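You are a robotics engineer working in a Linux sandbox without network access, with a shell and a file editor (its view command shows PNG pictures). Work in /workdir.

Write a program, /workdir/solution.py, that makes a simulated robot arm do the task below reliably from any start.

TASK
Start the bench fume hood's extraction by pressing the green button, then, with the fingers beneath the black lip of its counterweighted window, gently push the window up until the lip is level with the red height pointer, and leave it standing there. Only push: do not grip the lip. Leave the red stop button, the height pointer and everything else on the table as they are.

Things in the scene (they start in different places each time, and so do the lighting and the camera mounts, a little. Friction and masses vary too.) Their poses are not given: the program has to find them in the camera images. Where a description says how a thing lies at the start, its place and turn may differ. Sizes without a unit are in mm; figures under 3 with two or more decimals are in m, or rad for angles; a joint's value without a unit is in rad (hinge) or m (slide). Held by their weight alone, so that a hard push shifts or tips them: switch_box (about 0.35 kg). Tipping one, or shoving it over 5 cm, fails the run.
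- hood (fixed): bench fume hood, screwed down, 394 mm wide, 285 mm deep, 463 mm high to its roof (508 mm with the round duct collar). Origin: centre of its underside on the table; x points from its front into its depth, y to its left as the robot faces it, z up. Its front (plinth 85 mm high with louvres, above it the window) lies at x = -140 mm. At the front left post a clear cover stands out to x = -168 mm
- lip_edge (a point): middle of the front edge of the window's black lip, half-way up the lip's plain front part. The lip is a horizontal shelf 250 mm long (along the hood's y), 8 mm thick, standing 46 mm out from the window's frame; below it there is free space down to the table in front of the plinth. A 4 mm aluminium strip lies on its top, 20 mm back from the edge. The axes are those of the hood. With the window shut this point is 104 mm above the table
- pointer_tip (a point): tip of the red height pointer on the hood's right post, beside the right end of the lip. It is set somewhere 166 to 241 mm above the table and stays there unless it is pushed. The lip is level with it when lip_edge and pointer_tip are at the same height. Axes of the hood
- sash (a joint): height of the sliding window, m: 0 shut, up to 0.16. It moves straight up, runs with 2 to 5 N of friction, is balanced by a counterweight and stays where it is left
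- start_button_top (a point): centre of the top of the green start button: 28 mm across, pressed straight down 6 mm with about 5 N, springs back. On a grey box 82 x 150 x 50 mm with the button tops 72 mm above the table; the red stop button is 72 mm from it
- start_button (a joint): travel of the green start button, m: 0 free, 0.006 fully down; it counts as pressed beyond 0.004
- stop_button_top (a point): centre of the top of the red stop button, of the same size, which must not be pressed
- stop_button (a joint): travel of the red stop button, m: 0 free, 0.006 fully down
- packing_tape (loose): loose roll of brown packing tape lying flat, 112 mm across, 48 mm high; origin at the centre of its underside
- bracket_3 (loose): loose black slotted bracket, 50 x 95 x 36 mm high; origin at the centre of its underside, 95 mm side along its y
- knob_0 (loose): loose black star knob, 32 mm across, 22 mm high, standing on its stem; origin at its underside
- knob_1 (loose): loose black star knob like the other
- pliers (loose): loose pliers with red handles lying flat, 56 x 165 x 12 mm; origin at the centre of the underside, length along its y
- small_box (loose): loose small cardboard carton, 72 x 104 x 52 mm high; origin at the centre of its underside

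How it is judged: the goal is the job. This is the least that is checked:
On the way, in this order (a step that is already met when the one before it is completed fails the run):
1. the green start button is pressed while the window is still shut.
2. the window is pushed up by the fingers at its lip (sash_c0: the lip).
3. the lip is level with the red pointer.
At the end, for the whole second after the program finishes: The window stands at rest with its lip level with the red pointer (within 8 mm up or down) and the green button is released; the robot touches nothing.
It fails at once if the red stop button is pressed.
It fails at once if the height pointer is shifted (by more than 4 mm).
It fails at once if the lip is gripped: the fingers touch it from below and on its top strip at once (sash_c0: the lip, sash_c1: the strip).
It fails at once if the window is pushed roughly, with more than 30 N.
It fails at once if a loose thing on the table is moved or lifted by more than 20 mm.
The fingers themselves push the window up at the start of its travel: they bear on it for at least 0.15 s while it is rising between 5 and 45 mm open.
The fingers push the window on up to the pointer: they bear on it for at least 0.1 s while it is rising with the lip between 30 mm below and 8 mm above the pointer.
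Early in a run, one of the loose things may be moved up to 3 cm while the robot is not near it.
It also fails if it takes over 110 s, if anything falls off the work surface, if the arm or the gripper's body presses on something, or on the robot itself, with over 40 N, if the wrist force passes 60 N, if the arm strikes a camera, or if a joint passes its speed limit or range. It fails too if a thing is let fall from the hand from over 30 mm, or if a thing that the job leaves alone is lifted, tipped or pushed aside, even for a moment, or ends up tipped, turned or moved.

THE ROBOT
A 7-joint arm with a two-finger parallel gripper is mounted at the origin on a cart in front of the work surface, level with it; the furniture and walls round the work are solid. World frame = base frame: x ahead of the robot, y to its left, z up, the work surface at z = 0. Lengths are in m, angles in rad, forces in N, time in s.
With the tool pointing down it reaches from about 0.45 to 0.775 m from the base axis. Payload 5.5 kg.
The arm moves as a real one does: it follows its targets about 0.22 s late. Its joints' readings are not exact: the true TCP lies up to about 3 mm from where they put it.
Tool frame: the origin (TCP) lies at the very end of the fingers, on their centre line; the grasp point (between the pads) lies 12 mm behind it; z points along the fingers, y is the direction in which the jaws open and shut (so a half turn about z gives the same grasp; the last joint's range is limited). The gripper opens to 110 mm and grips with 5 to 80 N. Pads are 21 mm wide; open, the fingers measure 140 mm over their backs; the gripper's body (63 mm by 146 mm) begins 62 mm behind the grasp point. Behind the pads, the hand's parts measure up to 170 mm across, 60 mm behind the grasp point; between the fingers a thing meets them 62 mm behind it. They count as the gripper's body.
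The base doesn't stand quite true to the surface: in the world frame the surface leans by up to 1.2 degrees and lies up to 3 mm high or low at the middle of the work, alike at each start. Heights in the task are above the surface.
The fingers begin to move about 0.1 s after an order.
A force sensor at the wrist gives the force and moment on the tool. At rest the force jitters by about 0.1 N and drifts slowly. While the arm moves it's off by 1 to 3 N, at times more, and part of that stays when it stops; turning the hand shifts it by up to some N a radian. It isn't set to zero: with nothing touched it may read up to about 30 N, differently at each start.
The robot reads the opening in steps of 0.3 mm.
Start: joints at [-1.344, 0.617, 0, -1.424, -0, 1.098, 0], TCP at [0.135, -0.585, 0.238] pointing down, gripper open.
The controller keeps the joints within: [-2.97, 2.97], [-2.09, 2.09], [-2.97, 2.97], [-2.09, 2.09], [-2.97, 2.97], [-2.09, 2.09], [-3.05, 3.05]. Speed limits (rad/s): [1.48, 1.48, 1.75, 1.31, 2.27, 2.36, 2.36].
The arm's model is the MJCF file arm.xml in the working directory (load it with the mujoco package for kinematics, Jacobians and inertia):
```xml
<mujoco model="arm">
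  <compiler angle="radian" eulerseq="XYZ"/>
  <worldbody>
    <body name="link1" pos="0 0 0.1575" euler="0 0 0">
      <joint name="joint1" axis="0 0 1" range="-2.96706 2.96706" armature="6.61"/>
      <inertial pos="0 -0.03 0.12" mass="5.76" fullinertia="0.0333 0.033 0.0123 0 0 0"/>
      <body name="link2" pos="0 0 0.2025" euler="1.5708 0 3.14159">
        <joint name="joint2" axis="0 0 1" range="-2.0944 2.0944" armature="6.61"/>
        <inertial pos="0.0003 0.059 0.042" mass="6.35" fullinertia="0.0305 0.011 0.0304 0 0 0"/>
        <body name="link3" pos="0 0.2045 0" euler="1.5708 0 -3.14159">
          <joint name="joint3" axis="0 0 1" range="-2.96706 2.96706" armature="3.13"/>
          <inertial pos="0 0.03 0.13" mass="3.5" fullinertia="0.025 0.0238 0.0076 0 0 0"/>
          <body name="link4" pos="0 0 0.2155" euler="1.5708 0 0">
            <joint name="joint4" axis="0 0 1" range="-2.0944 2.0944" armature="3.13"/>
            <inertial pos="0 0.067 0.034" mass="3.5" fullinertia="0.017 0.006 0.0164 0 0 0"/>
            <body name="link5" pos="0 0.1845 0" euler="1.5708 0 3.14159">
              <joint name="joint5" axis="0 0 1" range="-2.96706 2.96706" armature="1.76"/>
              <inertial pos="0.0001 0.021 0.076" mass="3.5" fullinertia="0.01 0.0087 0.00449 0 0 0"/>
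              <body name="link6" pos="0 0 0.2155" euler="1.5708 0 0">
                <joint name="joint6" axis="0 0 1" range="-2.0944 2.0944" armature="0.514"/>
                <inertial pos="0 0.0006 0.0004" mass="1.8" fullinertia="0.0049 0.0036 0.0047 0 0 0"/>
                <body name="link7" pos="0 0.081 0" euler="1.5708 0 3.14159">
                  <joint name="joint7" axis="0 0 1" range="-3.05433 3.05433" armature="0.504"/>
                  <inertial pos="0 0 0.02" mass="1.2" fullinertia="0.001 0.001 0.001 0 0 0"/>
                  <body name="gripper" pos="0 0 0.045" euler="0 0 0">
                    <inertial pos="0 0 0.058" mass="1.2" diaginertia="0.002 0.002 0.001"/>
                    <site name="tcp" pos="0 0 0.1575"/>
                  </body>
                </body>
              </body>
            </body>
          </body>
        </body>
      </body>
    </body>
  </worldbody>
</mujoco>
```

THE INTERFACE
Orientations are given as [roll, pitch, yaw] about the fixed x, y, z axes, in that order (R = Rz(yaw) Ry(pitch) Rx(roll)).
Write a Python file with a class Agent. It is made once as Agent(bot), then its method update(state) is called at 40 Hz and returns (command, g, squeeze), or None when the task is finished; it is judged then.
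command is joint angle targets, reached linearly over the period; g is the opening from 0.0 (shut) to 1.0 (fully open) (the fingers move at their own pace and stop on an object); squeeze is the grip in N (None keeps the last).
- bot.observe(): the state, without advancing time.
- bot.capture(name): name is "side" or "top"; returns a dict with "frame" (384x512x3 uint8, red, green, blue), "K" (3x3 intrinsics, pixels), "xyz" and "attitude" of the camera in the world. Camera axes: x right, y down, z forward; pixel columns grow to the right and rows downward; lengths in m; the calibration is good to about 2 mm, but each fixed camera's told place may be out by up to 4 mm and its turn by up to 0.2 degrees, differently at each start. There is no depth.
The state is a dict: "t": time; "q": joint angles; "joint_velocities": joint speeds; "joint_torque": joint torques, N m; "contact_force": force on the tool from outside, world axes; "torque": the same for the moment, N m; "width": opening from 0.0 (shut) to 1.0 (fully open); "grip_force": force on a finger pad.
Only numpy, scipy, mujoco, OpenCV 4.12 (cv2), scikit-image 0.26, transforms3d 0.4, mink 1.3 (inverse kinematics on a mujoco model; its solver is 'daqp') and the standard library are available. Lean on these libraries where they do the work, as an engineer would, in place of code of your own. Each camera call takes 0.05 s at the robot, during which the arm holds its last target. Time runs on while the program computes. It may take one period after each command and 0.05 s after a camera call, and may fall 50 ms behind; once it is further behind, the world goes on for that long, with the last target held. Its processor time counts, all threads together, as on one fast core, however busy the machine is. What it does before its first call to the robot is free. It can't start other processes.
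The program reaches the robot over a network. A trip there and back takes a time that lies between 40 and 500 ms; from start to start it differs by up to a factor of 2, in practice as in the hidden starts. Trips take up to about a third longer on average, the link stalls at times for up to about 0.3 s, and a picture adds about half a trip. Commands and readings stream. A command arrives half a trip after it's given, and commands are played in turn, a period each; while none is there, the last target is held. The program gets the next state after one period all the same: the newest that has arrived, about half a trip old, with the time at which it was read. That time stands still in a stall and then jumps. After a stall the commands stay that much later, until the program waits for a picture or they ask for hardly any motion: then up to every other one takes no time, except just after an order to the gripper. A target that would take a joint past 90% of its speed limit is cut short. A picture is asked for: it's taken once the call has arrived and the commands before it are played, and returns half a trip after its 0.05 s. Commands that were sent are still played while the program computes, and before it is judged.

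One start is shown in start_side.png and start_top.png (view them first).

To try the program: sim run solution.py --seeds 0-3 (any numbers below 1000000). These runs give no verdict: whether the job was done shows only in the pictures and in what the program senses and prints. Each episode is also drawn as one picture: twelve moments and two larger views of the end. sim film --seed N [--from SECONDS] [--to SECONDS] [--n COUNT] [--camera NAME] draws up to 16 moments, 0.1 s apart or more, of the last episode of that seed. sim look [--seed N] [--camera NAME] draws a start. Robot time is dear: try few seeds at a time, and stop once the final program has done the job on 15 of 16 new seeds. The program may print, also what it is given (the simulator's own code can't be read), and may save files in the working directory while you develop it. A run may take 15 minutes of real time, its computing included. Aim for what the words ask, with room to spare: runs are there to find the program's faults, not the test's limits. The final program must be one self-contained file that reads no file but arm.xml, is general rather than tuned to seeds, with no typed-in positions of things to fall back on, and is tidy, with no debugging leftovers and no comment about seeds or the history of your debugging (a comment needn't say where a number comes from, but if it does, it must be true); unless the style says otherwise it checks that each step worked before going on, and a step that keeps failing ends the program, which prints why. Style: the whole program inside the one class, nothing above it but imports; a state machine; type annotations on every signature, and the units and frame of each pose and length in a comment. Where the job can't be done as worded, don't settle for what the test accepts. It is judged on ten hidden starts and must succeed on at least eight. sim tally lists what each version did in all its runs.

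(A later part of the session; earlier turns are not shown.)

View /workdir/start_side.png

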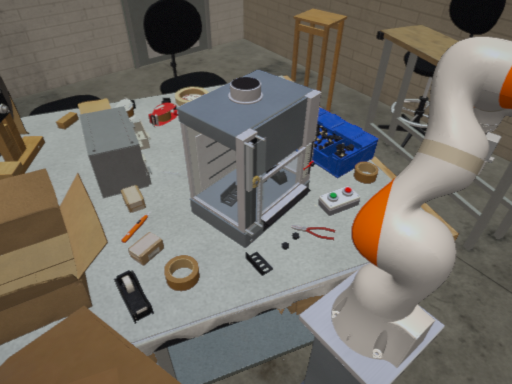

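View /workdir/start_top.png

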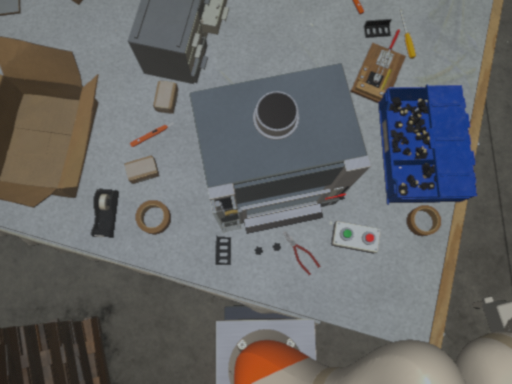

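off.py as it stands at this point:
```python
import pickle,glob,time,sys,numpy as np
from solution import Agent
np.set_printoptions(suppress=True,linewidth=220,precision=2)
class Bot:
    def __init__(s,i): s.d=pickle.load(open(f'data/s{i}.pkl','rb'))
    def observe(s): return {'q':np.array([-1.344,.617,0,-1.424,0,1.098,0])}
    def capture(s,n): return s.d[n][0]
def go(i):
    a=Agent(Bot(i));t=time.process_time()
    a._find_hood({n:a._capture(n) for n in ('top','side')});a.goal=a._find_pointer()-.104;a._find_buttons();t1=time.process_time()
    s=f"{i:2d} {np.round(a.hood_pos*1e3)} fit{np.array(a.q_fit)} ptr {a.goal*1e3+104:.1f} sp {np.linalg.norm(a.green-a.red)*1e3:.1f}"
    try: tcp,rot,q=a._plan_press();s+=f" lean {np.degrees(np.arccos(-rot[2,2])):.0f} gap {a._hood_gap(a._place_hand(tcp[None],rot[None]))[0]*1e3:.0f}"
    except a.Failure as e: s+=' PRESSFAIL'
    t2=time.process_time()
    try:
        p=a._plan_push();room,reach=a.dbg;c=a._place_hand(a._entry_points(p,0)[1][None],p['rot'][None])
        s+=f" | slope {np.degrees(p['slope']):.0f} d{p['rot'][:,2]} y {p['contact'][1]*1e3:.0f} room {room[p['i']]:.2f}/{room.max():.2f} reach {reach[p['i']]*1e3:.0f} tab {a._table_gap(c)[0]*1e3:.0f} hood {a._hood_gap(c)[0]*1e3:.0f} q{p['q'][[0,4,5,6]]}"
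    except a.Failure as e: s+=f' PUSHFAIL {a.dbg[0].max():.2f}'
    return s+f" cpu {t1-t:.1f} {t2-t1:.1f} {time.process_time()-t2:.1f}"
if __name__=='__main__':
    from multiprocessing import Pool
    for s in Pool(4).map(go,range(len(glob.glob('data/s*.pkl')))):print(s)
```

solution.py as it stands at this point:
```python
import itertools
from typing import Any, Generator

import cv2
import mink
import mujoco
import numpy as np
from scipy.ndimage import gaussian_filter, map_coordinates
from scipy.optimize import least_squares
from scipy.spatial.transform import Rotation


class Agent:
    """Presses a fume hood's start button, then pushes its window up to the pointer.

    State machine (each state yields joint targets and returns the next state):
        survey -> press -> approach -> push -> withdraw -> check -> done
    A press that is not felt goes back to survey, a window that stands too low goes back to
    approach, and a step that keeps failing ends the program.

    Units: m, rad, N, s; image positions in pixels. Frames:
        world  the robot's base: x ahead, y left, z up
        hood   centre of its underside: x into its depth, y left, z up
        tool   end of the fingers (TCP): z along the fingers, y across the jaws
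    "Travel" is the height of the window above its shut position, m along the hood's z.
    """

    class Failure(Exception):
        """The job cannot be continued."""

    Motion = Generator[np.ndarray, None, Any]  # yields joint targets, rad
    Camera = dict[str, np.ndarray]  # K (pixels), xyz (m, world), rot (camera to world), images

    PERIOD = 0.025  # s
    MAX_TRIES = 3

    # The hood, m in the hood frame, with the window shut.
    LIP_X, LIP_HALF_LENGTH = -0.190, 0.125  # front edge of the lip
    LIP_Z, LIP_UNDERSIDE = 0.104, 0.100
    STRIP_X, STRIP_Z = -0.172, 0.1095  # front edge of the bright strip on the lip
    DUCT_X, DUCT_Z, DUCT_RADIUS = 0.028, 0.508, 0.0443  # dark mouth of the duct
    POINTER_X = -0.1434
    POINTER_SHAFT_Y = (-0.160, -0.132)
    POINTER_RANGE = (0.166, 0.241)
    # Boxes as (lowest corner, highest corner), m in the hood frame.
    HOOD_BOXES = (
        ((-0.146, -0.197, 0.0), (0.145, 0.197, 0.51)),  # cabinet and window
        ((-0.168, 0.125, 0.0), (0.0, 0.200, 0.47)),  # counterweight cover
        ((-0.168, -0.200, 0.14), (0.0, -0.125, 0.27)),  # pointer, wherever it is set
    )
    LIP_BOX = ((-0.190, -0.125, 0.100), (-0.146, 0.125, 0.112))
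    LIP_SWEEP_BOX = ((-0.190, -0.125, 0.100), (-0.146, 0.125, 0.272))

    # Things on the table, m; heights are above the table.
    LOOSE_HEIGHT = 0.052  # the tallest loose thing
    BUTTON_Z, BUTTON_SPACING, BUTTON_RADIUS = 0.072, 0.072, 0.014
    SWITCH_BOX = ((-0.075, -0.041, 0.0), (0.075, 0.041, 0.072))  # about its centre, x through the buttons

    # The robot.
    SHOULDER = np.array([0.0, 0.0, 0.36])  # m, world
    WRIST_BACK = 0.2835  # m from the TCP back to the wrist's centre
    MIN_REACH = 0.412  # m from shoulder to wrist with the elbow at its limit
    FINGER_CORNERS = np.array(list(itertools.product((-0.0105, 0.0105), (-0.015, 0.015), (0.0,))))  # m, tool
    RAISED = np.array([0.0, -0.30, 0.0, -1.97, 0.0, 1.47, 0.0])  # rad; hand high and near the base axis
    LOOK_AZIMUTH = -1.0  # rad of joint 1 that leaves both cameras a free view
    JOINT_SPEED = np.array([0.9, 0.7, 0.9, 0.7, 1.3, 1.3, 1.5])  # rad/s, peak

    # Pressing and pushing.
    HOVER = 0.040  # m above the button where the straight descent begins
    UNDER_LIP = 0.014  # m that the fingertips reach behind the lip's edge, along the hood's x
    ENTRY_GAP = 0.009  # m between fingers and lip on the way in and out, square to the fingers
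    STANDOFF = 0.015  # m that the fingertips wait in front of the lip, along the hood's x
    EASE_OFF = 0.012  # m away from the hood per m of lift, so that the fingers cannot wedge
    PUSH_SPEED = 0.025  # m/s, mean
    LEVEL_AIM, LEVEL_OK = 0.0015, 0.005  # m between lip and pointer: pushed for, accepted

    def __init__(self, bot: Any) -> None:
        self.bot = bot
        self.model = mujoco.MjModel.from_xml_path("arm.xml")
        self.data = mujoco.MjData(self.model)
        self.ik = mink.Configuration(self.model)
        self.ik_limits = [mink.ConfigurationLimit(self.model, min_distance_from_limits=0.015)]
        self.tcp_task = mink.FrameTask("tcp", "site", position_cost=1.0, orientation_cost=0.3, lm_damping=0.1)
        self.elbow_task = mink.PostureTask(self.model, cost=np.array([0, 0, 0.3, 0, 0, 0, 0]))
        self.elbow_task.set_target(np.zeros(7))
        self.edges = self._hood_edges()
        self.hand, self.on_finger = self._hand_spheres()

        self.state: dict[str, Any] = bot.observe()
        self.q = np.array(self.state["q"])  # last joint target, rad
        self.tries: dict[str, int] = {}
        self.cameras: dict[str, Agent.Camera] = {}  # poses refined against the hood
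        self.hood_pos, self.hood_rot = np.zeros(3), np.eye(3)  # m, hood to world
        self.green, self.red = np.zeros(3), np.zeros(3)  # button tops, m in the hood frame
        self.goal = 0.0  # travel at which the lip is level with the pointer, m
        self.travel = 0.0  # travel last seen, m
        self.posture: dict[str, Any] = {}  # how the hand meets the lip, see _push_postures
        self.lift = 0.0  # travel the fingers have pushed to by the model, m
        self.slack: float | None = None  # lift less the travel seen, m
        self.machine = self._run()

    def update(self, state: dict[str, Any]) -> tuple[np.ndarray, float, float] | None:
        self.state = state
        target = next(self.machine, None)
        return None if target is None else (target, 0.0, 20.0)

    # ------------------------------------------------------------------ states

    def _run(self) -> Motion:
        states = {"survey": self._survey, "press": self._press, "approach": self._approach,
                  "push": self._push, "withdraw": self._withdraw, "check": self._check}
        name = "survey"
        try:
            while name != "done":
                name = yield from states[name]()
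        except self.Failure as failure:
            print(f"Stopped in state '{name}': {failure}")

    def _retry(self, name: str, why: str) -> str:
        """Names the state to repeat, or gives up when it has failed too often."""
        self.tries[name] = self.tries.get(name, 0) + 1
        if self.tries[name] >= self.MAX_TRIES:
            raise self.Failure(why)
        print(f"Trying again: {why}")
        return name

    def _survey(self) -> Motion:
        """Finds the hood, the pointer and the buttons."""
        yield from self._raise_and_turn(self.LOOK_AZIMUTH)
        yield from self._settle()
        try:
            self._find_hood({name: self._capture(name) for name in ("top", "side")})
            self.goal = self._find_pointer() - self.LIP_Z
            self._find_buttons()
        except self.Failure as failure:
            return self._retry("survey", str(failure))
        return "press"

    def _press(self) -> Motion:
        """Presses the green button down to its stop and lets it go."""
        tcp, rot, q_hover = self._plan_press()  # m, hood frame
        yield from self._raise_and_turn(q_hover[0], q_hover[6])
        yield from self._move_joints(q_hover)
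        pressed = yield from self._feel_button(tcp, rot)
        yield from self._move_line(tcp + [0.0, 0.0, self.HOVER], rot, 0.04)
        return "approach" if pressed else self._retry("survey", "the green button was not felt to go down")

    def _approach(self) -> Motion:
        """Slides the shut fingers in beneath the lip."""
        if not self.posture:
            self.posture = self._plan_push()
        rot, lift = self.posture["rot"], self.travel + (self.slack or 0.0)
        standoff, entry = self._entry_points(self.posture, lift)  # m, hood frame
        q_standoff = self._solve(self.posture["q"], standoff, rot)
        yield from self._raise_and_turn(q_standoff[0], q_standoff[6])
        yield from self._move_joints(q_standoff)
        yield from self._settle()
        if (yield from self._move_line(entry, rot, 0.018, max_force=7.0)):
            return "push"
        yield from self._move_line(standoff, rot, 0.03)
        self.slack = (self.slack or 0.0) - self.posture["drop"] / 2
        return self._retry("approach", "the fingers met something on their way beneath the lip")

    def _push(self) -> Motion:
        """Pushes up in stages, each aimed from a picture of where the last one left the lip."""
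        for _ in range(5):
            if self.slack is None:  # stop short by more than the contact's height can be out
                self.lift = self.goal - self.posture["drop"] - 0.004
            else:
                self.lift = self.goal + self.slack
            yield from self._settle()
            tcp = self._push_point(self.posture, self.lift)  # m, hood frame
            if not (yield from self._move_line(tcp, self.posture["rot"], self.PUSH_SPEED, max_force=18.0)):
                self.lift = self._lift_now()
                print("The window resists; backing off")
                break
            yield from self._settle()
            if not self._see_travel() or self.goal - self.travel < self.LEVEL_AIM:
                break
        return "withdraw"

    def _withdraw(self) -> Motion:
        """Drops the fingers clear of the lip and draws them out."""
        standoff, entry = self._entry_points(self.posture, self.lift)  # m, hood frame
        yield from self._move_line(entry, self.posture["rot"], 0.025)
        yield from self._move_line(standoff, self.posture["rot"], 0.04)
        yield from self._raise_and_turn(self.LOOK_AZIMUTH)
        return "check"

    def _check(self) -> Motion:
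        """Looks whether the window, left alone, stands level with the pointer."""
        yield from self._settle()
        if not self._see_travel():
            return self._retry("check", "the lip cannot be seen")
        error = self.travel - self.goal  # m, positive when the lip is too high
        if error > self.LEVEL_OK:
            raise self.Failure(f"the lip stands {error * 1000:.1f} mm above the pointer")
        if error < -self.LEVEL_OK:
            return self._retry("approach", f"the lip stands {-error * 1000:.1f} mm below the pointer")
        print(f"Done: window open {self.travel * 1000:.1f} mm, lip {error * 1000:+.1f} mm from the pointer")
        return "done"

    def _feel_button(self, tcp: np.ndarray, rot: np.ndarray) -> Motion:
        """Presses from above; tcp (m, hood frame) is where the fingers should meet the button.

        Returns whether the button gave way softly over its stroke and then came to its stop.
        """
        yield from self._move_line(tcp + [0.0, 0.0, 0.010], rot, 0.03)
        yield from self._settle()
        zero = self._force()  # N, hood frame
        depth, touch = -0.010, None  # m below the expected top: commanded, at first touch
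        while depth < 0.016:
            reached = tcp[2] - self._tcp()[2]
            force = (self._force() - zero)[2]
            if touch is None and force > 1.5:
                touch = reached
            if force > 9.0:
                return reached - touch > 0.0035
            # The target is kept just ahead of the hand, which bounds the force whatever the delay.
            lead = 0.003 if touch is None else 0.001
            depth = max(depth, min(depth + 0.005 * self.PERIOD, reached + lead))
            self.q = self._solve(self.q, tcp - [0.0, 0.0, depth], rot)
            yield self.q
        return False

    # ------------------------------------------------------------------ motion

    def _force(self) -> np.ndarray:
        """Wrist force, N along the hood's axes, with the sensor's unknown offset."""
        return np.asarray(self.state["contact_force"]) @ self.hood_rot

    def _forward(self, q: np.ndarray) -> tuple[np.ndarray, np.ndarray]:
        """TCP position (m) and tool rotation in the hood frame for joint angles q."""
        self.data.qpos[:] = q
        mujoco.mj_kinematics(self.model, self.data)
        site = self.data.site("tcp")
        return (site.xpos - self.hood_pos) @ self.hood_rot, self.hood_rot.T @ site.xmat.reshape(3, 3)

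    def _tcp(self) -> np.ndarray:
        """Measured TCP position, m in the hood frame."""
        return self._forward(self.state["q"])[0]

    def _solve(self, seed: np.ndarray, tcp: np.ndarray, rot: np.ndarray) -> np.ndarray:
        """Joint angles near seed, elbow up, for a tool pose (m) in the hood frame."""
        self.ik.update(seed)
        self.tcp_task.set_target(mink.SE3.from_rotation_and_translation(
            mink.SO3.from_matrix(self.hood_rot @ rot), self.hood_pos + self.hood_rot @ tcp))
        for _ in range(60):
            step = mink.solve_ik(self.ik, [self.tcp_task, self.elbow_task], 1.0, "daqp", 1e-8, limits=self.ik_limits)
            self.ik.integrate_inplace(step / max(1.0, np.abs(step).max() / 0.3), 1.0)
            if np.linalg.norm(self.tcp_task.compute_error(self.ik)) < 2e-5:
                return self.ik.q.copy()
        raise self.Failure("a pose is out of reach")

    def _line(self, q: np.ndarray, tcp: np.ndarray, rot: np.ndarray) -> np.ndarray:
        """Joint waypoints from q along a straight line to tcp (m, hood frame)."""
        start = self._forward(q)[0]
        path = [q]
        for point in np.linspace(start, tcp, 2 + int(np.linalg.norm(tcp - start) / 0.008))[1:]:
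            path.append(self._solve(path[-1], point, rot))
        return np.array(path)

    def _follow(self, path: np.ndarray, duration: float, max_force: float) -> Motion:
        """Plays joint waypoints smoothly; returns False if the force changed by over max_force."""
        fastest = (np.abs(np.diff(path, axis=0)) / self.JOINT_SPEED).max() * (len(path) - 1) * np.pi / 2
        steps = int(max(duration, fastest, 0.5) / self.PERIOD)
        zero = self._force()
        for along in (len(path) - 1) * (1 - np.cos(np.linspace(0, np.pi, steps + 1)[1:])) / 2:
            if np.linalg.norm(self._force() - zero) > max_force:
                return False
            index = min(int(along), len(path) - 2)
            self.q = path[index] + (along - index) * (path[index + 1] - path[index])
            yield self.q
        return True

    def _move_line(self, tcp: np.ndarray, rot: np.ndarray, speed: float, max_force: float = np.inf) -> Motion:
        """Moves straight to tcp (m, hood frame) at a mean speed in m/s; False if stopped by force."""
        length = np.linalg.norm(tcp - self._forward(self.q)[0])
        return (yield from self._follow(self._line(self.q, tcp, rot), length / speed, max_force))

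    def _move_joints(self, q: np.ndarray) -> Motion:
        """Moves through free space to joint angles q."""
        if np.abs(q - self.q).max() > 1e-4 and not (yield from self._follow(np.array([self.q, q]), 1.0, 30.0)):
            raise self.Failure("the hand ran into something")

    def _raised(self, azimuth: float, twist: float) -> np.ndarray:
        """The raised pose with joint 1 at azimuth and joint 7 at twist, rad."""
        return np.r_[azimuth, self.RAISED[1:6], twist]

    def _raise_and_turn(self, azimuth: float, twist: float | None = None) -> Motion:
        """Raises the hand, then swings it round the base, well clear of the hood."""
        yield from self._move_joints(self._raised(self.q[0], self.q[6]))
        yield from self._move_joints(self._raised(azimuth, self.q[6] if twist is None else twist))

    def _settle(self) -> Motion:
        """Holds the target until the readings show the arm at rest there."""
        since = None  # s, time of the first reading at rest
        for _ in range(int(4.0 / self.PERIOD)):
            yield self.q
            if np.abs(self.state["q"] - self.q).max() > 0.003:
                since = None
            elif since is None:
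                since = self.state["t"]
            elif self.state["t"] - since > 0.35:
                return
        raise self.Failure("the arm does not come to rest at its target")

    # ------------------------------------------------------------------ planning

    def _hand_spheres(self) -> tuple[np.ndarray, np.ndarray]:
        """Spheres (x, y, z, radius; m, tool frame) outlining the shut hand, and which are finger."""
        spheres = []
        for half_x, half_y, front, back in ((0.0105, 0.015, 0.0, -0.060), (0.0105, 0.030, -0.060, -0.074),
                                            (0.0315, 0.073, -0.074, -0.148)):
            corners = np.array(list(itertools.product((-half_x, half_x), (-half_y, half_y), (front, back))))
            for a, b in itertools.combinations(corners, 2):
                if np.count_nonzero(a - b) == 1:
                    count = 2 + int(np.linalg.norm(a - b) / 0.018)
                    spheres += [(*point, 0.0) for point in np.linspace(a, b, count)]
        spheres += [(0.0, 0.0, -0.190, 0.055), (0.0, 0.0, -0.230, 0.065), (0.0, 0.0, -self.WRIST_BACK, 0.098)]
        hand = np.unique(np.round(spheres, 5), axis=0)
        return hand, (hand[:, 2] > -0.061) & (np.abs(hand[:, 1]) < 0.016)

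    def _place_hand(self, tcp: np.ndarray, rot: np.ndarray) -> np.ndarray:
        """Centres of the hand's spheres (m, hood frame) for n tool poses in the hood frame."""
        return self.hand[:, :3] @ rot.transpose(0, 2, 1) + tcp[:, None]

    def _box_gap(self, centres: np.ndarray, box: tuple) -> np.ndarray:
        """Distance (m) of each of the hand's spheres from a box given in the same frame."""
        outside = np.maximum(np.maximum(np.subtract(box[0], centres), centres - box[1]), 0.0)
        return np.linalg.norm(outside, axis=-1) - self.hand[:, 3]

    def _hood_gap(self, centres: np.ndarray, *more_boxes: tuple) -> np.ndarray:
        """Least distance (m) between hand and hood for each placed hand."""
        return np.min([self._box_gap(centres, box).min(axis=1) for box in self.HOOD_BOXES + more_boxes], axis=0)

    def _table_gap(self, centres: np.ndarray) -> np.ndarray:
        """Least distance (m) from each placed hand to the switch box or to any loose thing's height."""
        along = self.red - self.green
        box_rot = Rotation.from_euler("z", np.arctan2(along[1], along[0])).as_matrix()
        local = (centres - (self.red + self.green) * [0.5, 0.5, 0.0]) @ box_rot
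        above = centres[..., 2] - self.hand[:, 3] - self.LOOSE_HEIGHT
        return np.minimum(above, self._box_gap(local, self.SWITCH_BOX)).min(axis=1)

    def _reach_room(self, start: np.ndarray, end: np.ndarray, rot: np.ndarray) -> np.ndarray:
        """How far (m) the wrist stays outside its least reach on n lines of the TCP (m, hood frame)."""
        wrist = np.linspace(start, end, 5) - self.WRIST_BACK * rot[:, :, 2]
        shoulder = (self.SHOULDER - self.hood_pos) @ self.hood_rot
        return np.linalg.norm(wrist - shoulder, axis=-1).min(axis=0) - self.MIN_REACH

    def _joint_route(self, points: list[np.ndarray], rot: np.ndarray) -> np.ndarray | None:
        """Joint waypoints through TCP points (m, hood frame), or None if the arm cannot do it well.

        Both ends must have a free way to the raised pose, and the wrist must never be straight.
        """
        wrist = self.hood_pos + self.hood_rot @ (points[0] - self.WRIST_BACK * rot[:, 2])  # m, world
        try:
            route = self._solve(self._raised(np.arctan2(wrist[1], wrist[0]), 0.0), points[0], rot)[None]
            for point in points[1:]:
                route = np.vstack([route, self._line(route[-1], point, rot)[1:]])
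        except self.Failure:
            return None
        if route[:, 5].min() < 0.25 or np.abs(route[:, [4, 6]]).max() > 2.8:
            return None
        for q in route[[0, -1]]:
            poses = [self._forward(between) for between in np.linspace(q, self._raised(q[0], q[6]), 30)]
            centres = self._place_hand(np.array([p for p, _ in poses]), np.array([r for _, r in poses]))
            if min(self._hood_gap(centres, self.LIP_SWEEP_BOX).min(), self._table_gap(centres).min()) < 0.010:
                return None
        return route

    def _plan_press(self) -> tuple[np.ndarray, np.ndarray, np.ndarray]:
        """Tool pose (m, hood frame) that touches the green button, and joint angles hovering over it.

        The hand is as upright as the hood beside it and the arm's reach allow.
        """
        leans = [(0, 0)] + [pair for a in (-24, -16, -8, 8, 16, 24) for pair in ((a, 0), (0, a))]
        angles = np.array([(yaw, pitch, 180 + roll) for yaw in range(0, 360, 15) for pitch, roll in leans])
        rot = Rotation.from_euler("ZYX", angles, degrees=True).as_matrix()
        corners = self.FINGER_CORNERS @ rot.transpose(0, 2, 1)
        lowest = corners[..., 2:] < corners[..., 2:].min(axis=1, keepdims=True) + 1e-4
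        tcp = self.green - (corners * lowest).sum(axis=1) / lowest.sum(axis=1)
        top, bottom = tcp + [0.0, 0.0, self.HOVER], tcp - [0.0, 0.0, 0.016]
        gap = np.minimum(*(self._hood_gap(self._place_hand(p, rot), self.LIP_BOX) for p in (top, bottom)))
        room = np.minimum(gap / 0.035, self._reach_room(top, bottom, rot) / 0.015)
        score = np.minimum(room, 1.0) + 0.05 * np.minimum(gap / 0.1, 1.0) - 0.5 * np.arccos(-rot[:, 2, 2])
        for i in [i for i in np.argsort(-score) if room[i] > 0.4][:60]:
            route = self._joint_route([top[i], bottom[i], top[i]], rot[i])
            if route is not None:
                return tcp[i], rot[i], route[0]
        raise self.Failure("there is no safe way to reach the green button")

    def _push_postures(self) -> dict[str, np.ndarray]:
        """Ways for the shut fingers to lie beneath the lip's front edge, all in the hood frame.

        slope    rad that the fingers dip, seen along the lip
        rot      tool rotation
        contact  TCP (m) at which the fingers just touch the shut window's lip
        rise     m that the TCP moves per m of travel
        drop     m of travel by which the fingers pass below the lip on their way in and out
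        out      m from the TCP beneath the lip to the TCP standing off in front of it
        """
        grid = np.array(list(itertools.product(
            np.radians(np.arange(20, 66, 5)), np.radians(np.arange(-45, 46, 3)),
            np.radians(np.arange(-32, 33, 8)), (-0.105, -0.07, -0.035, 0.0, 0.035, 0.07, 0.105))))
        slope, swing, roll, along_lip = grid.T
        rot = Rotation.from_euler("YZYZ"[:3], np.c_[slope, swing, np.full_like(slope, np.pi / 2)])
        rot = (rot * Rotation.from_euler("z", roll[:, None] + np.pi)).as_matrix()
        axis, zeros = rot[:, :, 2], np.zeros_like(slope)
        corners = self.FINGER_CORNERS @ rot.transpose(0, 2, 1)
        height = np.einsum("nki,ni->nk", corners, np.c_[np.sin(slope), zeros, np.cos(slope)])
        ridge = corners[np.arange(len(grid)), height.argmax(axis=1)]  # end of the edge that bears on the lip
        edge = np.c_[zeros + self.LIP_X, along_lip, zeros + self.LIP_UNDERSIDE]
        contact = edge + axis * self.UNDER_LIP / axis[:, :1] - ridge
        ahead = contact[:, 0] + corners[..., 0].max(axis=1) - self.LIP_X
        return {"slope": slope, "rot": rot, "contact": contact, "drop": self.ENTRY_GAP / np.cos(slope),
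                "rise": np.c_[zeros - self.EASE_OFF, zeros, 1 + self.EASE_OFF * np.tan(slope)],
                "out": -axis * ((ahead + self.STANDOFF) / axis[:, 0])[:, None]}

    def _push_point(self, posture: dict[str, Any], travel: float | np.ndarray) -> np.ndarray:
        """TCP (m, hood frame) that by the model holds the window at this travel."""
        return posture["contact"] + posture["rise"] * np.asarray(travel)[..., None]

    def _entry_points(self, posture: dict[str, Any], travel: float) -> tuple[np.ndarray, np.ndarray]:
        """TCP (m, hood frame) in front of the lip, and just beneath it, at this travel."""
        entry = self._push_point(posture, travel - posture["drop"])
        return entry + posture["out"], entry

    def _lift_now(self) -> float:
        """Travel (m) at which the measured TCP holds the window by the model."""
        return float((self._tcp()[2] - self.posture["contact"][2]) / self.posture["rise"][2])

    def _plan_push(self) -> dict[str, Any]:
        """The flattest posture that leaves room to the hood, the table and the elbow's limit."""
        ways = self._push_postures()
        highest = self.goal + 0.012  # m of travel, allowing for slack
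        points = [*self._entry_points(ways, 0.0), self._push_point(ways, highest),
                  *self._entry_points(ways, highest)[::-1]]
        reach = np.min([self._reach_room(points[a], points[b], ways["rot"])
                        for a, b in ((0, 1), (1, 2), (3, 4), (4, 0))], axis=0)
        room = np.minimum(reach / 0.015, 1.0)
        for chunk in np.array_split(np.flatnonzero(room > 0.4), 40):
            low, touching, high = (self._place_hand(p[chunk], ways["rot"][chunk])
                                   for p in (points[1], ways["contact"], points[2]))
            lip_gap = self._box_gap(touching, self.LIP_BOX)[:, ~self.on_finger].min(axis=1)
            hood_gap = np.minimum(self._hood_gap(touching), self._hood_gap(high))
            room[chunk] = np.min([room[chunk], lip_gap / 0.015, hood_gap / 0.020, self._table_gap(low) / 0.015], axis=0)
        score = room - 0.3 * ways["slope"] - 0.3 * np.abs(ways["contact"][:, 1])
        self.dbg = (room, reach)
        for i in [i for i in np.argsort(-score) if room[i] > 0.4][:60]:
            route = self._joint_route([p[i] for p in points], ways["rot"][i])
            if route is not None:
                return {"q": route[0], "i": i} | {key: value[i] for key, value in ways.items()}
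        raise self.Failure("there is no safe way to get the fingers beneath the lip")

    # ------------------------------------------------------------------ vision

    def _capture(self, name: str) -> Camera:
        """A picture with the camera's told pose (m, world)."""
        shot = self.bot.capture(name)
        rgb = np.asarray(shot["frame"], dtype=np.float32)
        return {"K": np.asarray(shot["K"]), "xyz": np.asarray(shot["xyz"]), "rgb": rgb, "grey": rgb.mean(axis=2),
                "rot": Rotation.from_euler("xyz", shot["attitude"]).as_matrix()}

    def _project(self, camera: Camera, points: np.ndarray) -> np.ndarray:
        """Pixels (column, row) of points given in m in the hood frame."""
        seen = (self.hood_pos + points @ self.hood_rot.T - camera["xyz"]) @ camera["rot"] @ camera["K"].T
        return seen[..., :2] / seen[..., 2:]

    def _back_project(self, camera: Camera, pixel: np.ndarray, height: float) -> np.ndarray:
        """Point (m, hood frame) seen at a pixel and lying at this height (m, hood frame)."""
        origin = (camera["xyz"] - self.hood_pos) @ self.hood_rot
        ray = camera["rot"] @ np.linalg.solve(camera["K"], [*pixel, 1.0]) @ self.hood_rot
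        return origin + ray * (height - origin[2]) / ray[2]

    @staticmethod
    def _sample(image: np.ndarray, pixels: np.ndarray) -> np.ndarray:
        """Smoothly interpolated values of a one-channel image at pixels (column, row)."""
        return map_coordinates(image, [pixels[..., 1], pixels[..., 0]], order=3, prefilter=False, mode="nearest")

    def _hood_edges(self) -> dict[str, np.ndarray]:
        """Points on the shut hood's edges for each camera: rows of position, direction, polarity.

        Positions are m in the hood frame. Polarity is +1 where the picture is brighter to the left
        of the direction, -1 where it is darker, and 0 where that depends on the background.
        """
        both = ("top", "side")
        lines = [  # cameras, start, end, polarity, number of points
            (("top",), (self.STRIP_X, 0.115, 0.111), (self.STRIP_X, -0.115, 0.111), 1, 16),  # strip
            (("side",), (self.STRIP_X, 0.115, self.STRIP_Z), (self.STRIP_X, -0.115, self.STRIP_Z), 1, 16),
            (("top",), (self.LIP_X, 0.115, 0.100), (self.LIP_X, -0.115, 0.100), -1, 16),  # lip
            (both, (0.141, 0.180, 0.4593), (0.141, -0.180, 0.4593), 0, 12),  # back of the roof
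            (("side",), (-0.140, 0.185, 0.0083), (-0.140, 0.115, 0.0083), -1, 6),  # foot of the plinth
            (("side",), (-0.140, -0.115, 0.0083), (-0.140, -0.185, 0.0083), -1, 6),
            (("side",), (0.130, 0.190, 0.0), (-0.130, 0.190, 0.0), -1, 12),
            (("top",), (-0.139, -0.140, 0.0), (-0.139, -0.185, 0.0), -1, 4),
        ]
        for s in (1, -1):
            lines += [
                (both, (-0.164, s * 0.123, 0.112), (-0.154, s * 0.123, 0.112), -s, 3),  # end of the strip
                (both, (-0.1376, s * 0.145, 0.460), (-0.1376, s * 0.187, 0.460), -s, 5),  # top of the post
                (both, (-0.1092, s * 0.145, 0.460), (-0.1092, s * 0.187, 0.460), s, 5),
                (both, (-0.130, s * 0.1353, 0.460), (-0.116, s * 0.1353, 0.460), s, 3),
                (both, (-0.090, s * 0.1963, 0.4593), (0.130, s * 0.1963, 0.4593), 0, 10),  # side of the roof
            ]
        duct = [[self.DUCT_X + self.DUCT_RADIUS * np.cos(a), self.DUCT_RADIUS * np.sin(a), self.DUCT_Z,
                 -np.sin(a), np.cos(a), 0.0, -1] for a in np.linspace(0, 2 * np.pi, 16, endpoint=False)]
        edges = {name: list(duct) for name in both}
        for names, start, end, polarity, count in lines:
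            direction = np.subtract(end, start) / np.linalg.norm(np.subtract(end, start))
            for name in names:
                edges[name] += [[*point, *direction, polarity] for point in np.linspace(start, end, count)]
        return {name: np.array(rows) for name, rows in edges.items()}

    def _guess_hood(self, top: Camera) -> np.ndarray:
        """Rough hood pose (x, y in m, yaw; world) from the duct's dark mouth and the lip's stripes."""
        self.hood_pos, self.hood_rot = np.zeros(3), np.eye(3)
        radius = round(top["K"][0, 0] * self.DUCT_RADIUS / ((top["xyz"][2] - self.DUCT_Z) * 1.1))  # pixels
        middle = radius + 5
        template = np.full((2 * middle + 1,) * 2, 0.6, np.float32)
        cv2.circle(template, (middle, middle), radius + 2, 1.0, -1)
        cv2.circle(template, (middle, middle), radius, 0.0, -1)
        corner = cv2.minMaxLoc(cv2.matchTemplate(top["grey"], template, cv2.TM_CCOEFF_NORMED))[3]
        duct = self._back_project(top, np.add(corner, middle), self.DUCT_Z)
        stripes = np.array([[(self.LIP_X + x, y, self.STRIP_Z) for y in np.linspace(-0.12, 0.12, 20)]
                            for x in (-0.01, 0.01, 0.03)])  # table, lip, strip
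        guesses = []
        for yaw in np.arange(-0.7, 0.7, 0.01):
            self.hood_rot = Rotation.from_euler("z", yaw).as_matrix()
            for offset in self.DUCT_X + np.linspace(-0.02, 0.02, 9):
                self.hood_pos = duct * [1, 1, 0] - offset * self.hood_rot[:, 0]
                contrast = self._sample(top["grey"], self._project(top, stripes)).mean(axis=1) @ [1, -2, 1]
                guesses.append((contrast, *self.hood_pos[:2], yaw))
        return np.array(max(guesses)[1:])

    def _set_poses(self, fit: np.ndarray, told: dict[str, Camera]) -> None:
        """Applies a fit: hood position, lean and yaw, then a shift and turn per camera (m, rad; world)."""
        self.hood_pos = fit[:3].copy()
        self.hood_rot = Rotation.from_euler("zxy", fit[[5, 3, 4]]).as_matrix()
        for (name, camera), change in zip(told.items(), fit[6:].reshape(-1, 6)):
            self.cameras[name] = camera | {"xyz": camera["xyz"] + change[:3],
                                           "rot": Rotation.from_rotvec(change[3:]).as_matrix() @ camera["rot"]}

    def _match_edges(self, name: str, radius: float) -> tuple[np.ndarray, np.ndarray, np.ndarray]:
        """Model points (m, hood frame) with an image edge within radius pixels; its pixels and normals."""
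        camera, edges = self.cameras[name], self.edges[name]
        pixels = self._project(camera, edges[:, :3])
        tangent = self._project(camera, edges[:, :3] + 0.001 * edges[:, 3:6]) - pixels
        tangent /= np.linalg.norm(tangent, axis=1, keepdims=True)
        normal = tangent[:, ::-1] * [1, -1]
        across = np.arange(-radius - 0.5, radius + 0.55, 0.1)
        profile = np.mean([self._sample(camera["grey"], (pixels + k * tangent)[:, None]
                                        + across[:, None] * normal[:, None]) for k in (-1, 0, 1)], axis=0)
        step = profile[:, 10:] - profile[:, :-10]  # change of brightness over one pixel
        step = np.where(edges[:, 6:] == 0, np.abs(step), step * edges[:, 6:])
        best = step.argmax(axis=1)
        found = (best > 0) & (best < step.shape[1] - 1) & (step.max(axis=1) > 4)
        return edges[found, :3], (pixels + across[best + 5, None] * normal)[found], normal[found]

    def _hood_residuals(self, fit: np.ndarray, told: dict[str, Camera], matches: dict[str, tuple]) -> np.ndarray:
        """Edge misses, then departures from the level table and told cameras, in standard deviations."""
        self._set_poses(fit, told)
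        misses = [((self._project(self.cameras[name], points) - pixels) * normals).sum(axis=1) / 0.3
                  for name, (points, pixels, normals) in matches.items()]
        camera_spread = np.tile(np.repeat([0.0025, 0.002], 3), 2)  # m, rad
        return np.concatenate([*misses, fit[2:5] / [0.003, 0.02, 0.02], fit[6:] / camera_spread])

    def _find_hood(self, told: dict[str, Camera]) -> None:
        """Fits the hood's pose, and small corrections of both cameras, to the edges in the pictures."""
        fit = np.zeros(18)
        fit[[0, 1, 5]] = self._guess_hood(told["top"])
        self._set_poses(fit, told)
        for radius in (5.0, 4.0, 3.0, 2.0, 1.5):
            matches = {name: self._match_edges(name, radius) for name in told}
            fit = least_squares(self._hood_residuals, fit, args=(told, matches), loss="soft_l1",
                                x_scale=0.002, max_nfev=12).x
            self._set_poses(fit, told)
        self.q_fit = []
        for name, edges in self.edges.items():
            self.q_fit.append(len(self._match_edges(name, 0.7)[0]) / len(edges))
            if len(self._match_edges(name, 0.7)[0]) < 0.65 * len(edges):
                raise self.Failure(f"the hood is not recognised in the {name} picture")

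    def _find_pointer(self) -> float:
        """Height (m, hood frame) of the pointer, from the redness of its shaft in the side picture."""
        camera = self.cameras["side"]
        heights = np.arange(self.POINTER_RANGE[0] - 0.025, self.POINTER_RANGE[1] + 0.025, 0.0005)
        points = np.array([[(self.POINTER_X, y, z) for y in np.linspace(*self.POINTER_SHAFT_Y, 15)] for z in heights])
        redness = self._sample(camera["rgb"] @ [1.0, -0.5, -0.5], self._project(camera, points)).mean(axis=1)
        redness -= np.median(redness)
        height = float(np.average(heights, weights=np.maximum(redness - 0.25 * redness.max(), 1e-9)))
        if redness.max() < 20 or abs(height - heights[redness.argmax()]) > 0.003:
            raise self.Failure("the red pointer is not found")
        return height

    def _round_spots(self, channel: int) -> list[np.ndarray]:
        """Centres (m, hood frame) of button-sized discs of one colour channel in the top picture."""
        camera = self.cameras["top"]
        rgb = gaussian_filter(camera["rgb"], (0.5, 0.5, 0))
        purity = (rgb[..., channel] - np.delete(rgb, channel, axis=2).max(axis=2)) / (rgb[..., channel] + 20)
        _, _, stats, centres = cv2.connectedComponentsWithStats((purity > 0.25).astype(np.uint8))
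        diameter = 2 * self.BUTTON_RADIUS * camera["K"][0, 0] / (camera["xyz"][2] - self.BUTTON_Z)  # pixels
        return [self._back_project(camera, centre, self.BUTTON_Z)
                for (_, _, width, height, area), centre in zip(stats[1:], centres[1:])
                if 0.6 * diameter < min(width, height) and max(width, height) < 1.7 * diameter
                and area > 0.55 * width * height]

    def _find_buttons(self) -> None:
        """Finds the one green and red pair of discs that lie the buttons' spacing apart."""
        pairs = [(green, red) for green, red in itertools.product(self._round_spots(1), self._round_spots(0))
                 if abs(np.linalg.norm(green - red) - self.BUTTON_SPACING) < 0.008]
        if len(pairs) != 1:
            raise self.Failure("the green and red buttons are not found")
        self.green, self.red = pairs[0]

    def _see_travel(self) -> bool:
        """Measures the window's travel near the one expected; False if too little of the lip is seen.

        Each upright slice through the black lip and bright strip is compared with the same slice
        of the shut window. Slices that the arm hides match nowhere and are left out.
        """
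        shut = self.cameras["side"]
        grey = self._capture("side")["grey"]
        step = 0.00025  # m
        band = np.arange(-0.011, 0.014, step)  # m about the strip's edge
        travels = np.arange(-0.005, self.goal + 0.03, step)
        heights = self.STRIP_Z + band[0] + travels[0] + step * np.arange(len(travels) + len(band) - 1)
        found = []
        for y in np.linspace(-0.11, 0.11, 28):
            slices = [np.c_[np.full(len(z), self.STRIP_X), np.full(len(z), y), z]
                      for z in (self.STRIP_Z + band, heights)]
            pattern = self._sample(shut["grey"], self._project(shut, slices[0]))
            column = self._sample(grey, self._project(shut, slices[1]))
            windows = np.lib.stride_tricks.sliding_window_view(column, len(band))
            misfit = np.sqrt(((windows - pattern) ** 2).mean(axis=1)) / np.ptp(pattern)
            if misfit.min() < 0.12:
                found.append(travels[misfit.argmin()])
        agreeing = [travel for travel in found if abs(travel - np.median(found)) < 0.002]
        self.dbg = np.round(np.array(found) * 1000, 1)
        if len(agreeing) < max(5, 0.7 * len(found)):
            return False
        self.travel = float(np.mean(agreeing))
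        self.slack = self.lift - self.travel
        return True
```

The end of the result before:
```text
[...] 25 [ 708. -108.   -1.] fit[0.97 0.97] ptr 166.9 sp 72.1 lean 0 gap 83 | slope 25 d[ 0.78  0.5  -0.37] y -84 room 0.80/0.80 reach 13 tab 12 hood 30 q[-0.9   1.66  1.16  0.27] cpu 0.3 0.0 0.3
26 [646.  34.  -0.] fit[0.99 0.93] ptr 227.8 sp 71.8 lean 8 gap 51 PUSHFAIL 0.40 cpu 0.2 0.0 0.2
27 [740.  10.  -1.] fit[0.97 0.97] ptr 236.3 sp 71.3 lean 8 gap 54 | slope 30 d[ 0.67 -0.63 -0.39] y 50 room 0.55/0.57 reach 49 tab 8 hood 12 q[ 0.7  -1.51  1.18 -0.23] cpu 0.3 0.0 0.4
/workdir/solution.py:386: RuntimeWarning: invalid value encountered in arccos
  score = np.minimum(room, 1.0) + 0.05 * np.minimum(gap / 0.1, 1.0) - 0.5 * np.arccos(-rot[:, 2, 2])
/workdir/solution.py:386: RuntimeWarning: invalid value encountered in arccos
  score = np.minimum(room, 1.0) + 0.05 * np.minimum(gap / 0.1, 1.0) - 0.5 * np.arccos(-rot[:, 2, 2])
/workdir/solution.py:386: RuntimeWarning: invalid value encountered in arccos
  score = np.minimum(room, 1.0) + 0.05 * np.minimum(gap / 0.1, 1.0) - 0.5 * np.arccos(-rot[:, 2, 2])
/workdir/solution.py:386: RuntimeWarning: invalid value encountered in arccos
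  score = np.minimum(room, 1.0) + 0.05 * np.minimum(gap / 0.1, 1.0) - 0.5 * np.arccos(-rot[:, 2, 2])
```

```bash
cd /workdir; python - <<'E'
s=open('solution.py').read()
a=s.index('    def _plan_push(self)');b=s.index('    # ------------------------------------------------------------------ vision')
s=s[:a]+'''    def _plan_stroke(self, end: float, least_room: float) -> dict[str, Any] | None:
        """The flattest roomy posture that pushes the window from where it is to travel end (m).

        Room is the tightest gap to lip, hood or table as a share of the gap wished for.
        """
        ways = self._push_postures()
        highest = end + 0.010  # m of travel, allowing for slack
        points = [*self._entry_points(ways, self.travel), self._push_point(ways, highest),
                  *self._entry_points(ways, highest)[::-1]]
        reach = np.min([self._reach_room(points[a], points[b], ways["rot"])
                        for a, b in ((0, 1), (1, 2), (3, 4), (4, 0))], axis=0)
        room = np.zeros(len(reach))
        for chunk in np.array_split(np.flatnonzero(reach > self.REACH_MARGIN), 40):
            shut, low, high = (self._place_hand(p[chunk], ways["rot"][chunk]) for p in (ways["contact"], *points[1:3]))
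            lip_gap = self._box_gap(shut, self.LIP_BOX)[:, ~self.on_finger].min(axis=1)
            hood_gap = np.minimum(self._hood_gap(low), self._hood_gap(high))
            room[chunk] = np.min([lip_gap / 0.015, hood_gap / 0.020, self._table_gap(low) / 0.015], axis=0)
        score = np.minimum(room, 1.0) - 0.3 * ways["slope"] - 0.3 * np.abs(ways["contact"][:, 1])
        self.dbg = (room, reach)
        for i in [i for i in np.argsort(-score) if room[i] > least_room][:60]:
            route = self._joint_route([p[i] for p in points], ways["rot"][i])
            if route is not None:
                return {"q": route[0], "end": end, "i": i} | {key: value[i] for key, value in ways.items()}
        return None

    def _plan_push(self) -> dict[str, Any]:
        """One stroke up to the pointer if there is room; else a short one, to be followed by another."""
        options = [(self.goal, 0.75), (self.goal, 0.35)]
        if self.travel < self.SHORT_STROKE / 2:
            options.insert(1, (min(self.SHORT_STROKE, self.goal - 0.025), 0.35))
        for end, least_room in options:
            posture = self._plan_stroke(end, least_room)
            if posture is not None:
                return posture
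        raise self.Failure("there is no safe way to get the fingers beneath the lip")

'''+s[b:]
s=s.replace('''    FINGER_CORNERS =''','''    REACH_MARGIN = 0.007  # m
    FINGER_CORNERS =''',1)
s=s.replace('''    PUSH_SPEED =''','''    SHORT_STROKE = 0.045  # m of travel that lifts the lip clear of the things on the table
    PUSH_SPEED =''',1)
s=s.replace('''        above = centres[..., 2] - self.hand[:, 3] - self.LOOSE_HEIGHT
''','''        above = centres[..., 2] - self.hand[:, 3] - np.where(self.on_finger, self.LOW_HEIGHT, self.LOOSE_HEIGHT)
''')
s=s.replace('''    BUTTON_Z, BUTTON_SP''','''    LOW_HEIGHT = 0.040  # allowed for under the fingers, which stay in the free space at the lip
    BUTTON_Z, BUTTON_SP''',1)
s=s.replace('''        room = np.minimum(gap / 0.035, self._reach_room(top, bottom, rot) / 0.015)
        score = np.minimum(room, 1.0) + 0.05 * np.minimum(gap / 0.1, 1.0) - 0.5 * np.arccos(-rot[:, 2, 2])
        for i in [i for i in np.argsort(-score) if room[i] > 0.4][:60]:''','''        usable = (gap > 0.015) & (self._reach_room(top, bottom, rot) > self.REACH_MARGIN)
        lean = np.radians(np.abs(angles[:, 1] + angles[:, 2] - 180))
        score = np.minimum(gap / 0.035, 1.0) + 0.05 * np.minimum(gap / 0.1, 1.0) - 0.5 * lean
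        for i in [i for i in np.argsort(-score) if usable[i]][:60]:''')
s=s.replace('"YZYZ"[:3]','"YZY"')
# states
s=s.replace('''        if not self.posture:
            self.posture = self._plan_push()
''','''        if not self.posture:
            self.posture, self.slack = self._plan_push(), None
''')
a=s.index('        for _ in range(5):\n            if self.slack');b=s.index('            yield from self._settle()\n            tcp = self._push_point')
s=s[:a]+'''        end = self.posture["end"]  # m of travel
        for _ in range(5):
            if end < self.goal:
                self.lift = end
            elif self.slack is None:  # stop short by more than the contact's height can be out
                self.lift = end - self.posture["drop"] - 0.004
            else:
                self.lift = end + self.slack
'''+s[b:]
s=s.replace("if not self._see_travel() or self.goal - self.travel < self.LEVEL_AIM:","if end < self.goal or not self._see_travel() or end - self.travel < self.LEVEL_AIM:")
s=s.replace('''        error = self.travel - self.goal  #''','''        if self.posture["end"] < self.goal and self.travel > self.SHORT_STROKE / 2:
            self.posture = {}
            return "approach"
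        error = self.travel - self.goal  #''')
open('solution.py','w').write(s)
s=open('off.py').read()
s=s.replace('''    try:
        p=a._plan_push()''','''    try:
      while a.travel<a.goal:
        p=a._plan_push()''').replace("a._entry_points(p,0)","a._entry_points(p,a.travel)").replace('''q{p['q'][[0,4,5,6]]}"''','''q{p['q'][[0,5]]}";a.travel=p['end'];s+='\\n'+' '*68 if a.travel<a.goal else ""''').replace("np.arccos(-rot[2,2])","np.arccos(min(1,-rot[2,2]))")
open('off.py','w').write(s)
E
OMP_NUM_THREADS=1 OPENBLAS_NUM_THREADS=1 python off.py
```

```text
 0 [727. -14.  -1.] fit[0.98 0.97] ptr 227.4 sp 72.1 lean 0 gap 100 | slope 20 d[ 0.88 -0.36 -0.32] y 87 room 1.05/1.43 reach 7 tab 16 hood 27 q[0.72 1.21] cpu 0.3 0.0 0.4
 1 [746.  10.  -2.] fit[0.98 0.97] ptr 189.5 sp 71.7 lean 0 gap 134 | slope 20 d[ 0.88  0.36 -0.32] y -87 room 1.05/1.43 reach 19 tab 16 hood 30 q[-0.68  1.19] cpu 0.2 0.0 0.3
 2 [741.  22.   1.] fit[1.   0.93] ptr 211.4 sp 71.9 lean 0 gap 90 | slope 20 d[ 0.88 -0.36 -0.32] y 87 room 1.05/1.49 reach 27 tab 16 hood 27 q[0.75 1.2 ] cpu 0.3 0.0 0.3
 3 [648.  73.   1.] fit[0.98 0.94] ptr 173.5 sp 72.6 lean 0 gap 58 | slope 25 d[ 0.7  -0.63 -0.33] y 84 room 0.81/0.81 reach 12 tab 16 hood 16 q[1.   1.26] cpu 0.2 0.0 0.1
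 4 [704.  -7.  -2.] fit[0.97 0.95] ptr 212.0 sp 71.8 lean 0 gap 88 | slope 25 d[ 0.73 -0.59 -0.34] y 49 room 1.01/1.43 reach 36 tab 16 hood 20 q[0.75 1.23] cpu 0.3 0.0 0.3
 5 [707.   1.  -1.] fit[0.98 0.97] ptr 170.7 sp 71.1 lean 0 gap 67 | slope 25 d[ 0.73 -0.59 -0.34] y 49 room 1.01/1.18 reach 13 tab 16 hood 20 q[0.74 1.22] cpu 0.3 0.0 0.3
 6 [696.  63.   1.] fit[0.99 0.93] ptr 240.4 sp 71.4 lean 8 gap 51 | slope 40 d[ 0.7  -0.41 -0.59] y 86 room 0.90/0.92 reach 11 tab 14 hood 21 q[0.8  0.92] cpu 0.3 0.0 0.3
 7 [676.   3.  -0.] fit[0.98 0.95] ptr 189.3 sp 71.7 lean 16 gap 52 | slope 40 d[ 0.66 -0.5  -0.56] y 86 room 0.62/0.62 reach 15 tab 11 hood 12 q[0.78 1.  ]
                                                                     | slope 20 d[ 0.73 -0.63 -0.27] y 48 room 1.02/1.45 reach 12 tab 33 hood 20 q[0.82 1.32] cpu 0.2 0.0 0.5
 8 [696.  54.   0.] fit[0.98 0.92] ptr 231.8 sp 71.7 lean 0 gap 116 | slope 25 d[ 0.7   0.63 -0.33] y -84 room 0.95/0.95 reach 9 tab 16 hood 21 q[-0.72  1.23] cpu 0.3 0.0 0.3
 9 [676.  77.  -1.] fit[0.97 0.93] ptr 220.3 sp 71.5 lean 0 gap 80 | slope 25 d[ 0.67  0.67 -0.31] y -83 room 0.65/0.65 reach 10 tab 13 hood 19 q[-0.72  1.25]
                                                                     | slope 50 d[ 0.45  0.71 -0.54] y -88 room 1.07/1.07 reach 53 tab 22 hood 23 q[-0.66  1.13] cpu 0.3 0.0 0.6
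10 [769. -52.  -1.] fit[0.97 0.97] ptr 204.5 sp 71.1 lean 0 gap 89 | slope 25 d[ 0.73 -0.59 -0.34] y 49 room 1.01/1.43 reach 48 tab 16 hood 20 q[0.57 1.19] cpu 0.3 0.0 0.5
11 [685. -57.   0.] fit[0.97 0.97] ptr 177.0 sp 71.8 lean 24 gap 43 | slope 25 d[ 0.73 -0.59 -0.34] y 84 room 1.01/1.07 reach 33 tab 16 hood 20 q[0.74 1.24] cpu 0.2 0.0 0.2
12 [695. -13.  -0.] fit[0.97 0.95] ptr 193.3 sp 71.6 lean 0 gap 79 | slope 25 d[ 0.73 -0.59 -0.34] y 49 room 1.01/1.18 reach 9 tab 16 hood 20 q[0.74 1.22] cpu 0.2 0.0 0.2
13 [743.  -5.   0.] fit[0.99 0.97] ptr 172.2 sp 72.6 lean 16 gap 63 | slope 25 d[ 0.73 -0.59 -0.34] y 49 room 1.01/1.43 reach 39 tab 16 hood 20 q[0.67 1.21] cpu 0.3 0.0 0.4
14 [693.  61.  -0.] fit[0.97 0.93] ptr 214.7 sp 71.7 lean 16 gap 49 | slope 25 d[ 0.7   0.63 -0.33] y -84 room 0.89/0.89 reach 20 tab 16 hood 21 q[-0.72  1.23] cpu 0.2 0.0 0.2
15 [665.  77.  -1.] fit[0.98 0.89] ptr 209.5 sp 72.1 lean 0 gap 146 | slope 20 d[ 0.88 -0.36 -0.32] y 87 room 1.05/1.43 reach 29 tab 16 hood 27 q[0.97 1.24] cpu 0.2 0.0 0.3
16 [684. -21.   1.] fit[0.97 0.97] ptr 213.3 sp 70.9 lean 0 gap 48 | slope 25 d[ 0.7  -0.63 -0.33] y 84 room 0.81/0.81 reach 17 tab 15 hood 16 q[0.8  1.24]
                                                                     | slope 20 d[ 0.7  -0.67 -0.25] y 85 room 0.88/1.07 reach 19 tab 40 hood 18 q[0.82 1.33] cpu 0.2 0.0 0.4
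17 [691. -85.   1.] fit[0.97 0.97] ptr 182.7 sp 71.7 lean 0 gap 121 | slope 25 d[ 0.73  0.59 -0.34] y -84 room 1.07/1.07 reach 15 tab 16 hood 23 q[-0.92  1.21] cpu 0.2 0.0 0.2
18 [632. -52.  -1.] fit[0.99 0.97] ptr 239.2 sp 71.6 lean 0 gap 89 | slope 30 d[ 0.67 -0.63 -0.39] y 83 room 0.62/0.62 reach 8 tab 14 hood 12 q[0.83 1.2 ]
                                                                     | slope 50 d[ 0.45 -0.71 -0.54] y 88 room 1.03/1.04 reach 57 tab 22 hood 21 q[0.76 1.21] cpu 0.2 0.0 0.3
19 [734. -24.  -1.] fit[0.98 0.96] ptr 189.9 sp 72.4 lean 0 gap 169 | slope 25 d[ 0.73 -0.59 -0.34] y 49 room 1.01/1.43 reach 54 tab 16 hood 20 q[0.67 1.22] cpu 0.2 0.0 0.3
20 [646. -23.   3.] fit[0.89 0.92] ptr 196.7 sp 71.6 lean 0 gap 56 | slope 25 d[ 0.67  0.67 -0.31] y -83 room 0.65/0.65 reach 10 tab 13 hood 19 q[-0.93  1.26]
                                                                     | slope 50 d[ 0.45 -0.71 -0.54] y 88 room 1.03/1.06 reach 11 tab 22 hood 21 q[0.8  1.12] cpu 0.3 0.0 0.5
21 [ 717. -100.    1.] fit[0.96 0.97] ptr 213.8 sp 71.6 lean 8 gap 38 | slope 25 d[ 0.73 -0.59 -0.34] y 84 room 1.01/1.01 reach 12 tab 16 hood 20 q[0.61 1.21] cpu 0.3 0.0 0.3
22 [ 676. -119.    2.] fit[0.96 0.97] ptr 201.1 sp 71.6 lean 0 gap 240 | slope 25 d[ 0.73  0.59 -0.34] y -49 room 1.08/1.43 reach 54 tab 16 hood 23 q[-0.96  1.26] cpu 0.3 0.0 0.3
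23 [750.  63.  -2.] fit[0.94 0.95] ptr 215.3 sp 71.3 lean 8 gap 37 | slope 35 d[ 0.75 -0.41 -0.52] y -16 room 1.19/1.31 reach 11 tab 18 hood 30 q[0.61 0.96] cpu 0.3 0.0 0.5
24 [672.  86.  -2.] fit[0.99 0.93] ptr 208.8 sp 71.8 lean 0 gap 94 | slope 25 d[ 0.73 -0.59 -0.34] y 84 room 1.01/1.07 reach 30 tab 16 hood 20 q[0.97 1.24] cpu 0.2 0.0 0.2
25 [ 708. -108.   -1.] fit[0.97 0.97] ptr 166.9 sp 72.1 lean 0 gap 83 | slope 25 d[ 0.78  0.5  -0.37] y -86 room 1.03/1.23 reach 16 tab 15 hood 29 q[-0.9   1.16] cpu 0.3 0.0 0.3
26 [646.  34.  -0.] fit[0.99 0.93] ptr 227.8 sp 71.8 lean 8 gap 51 | slope 25 d[ 0.64  0.71 -0.3 ] y -81 room 0.44/0.44 reach 16 tab 9 hood 18 q[-0.85  1.28]
                                                                     | slope 50 d[ 0.45 -0.71 -0.54] y 88 room 1.03/1.08 reach 18 tab 19 hood 21 q[0.89 1.13] cpu 0.2 0.0 0.5
27 [740.  10.  -1.] fit[0.97 0.97] ptr 236.3 sp 71.3 lean 8 gap 54 | slope 40 d[ 0.7  -0.41 -0.59] y 88 room 0.90/1.01 reach 20 tab 13 hood 18 q[0.65 0.88] cpu 0.3 0.0 0.5
```

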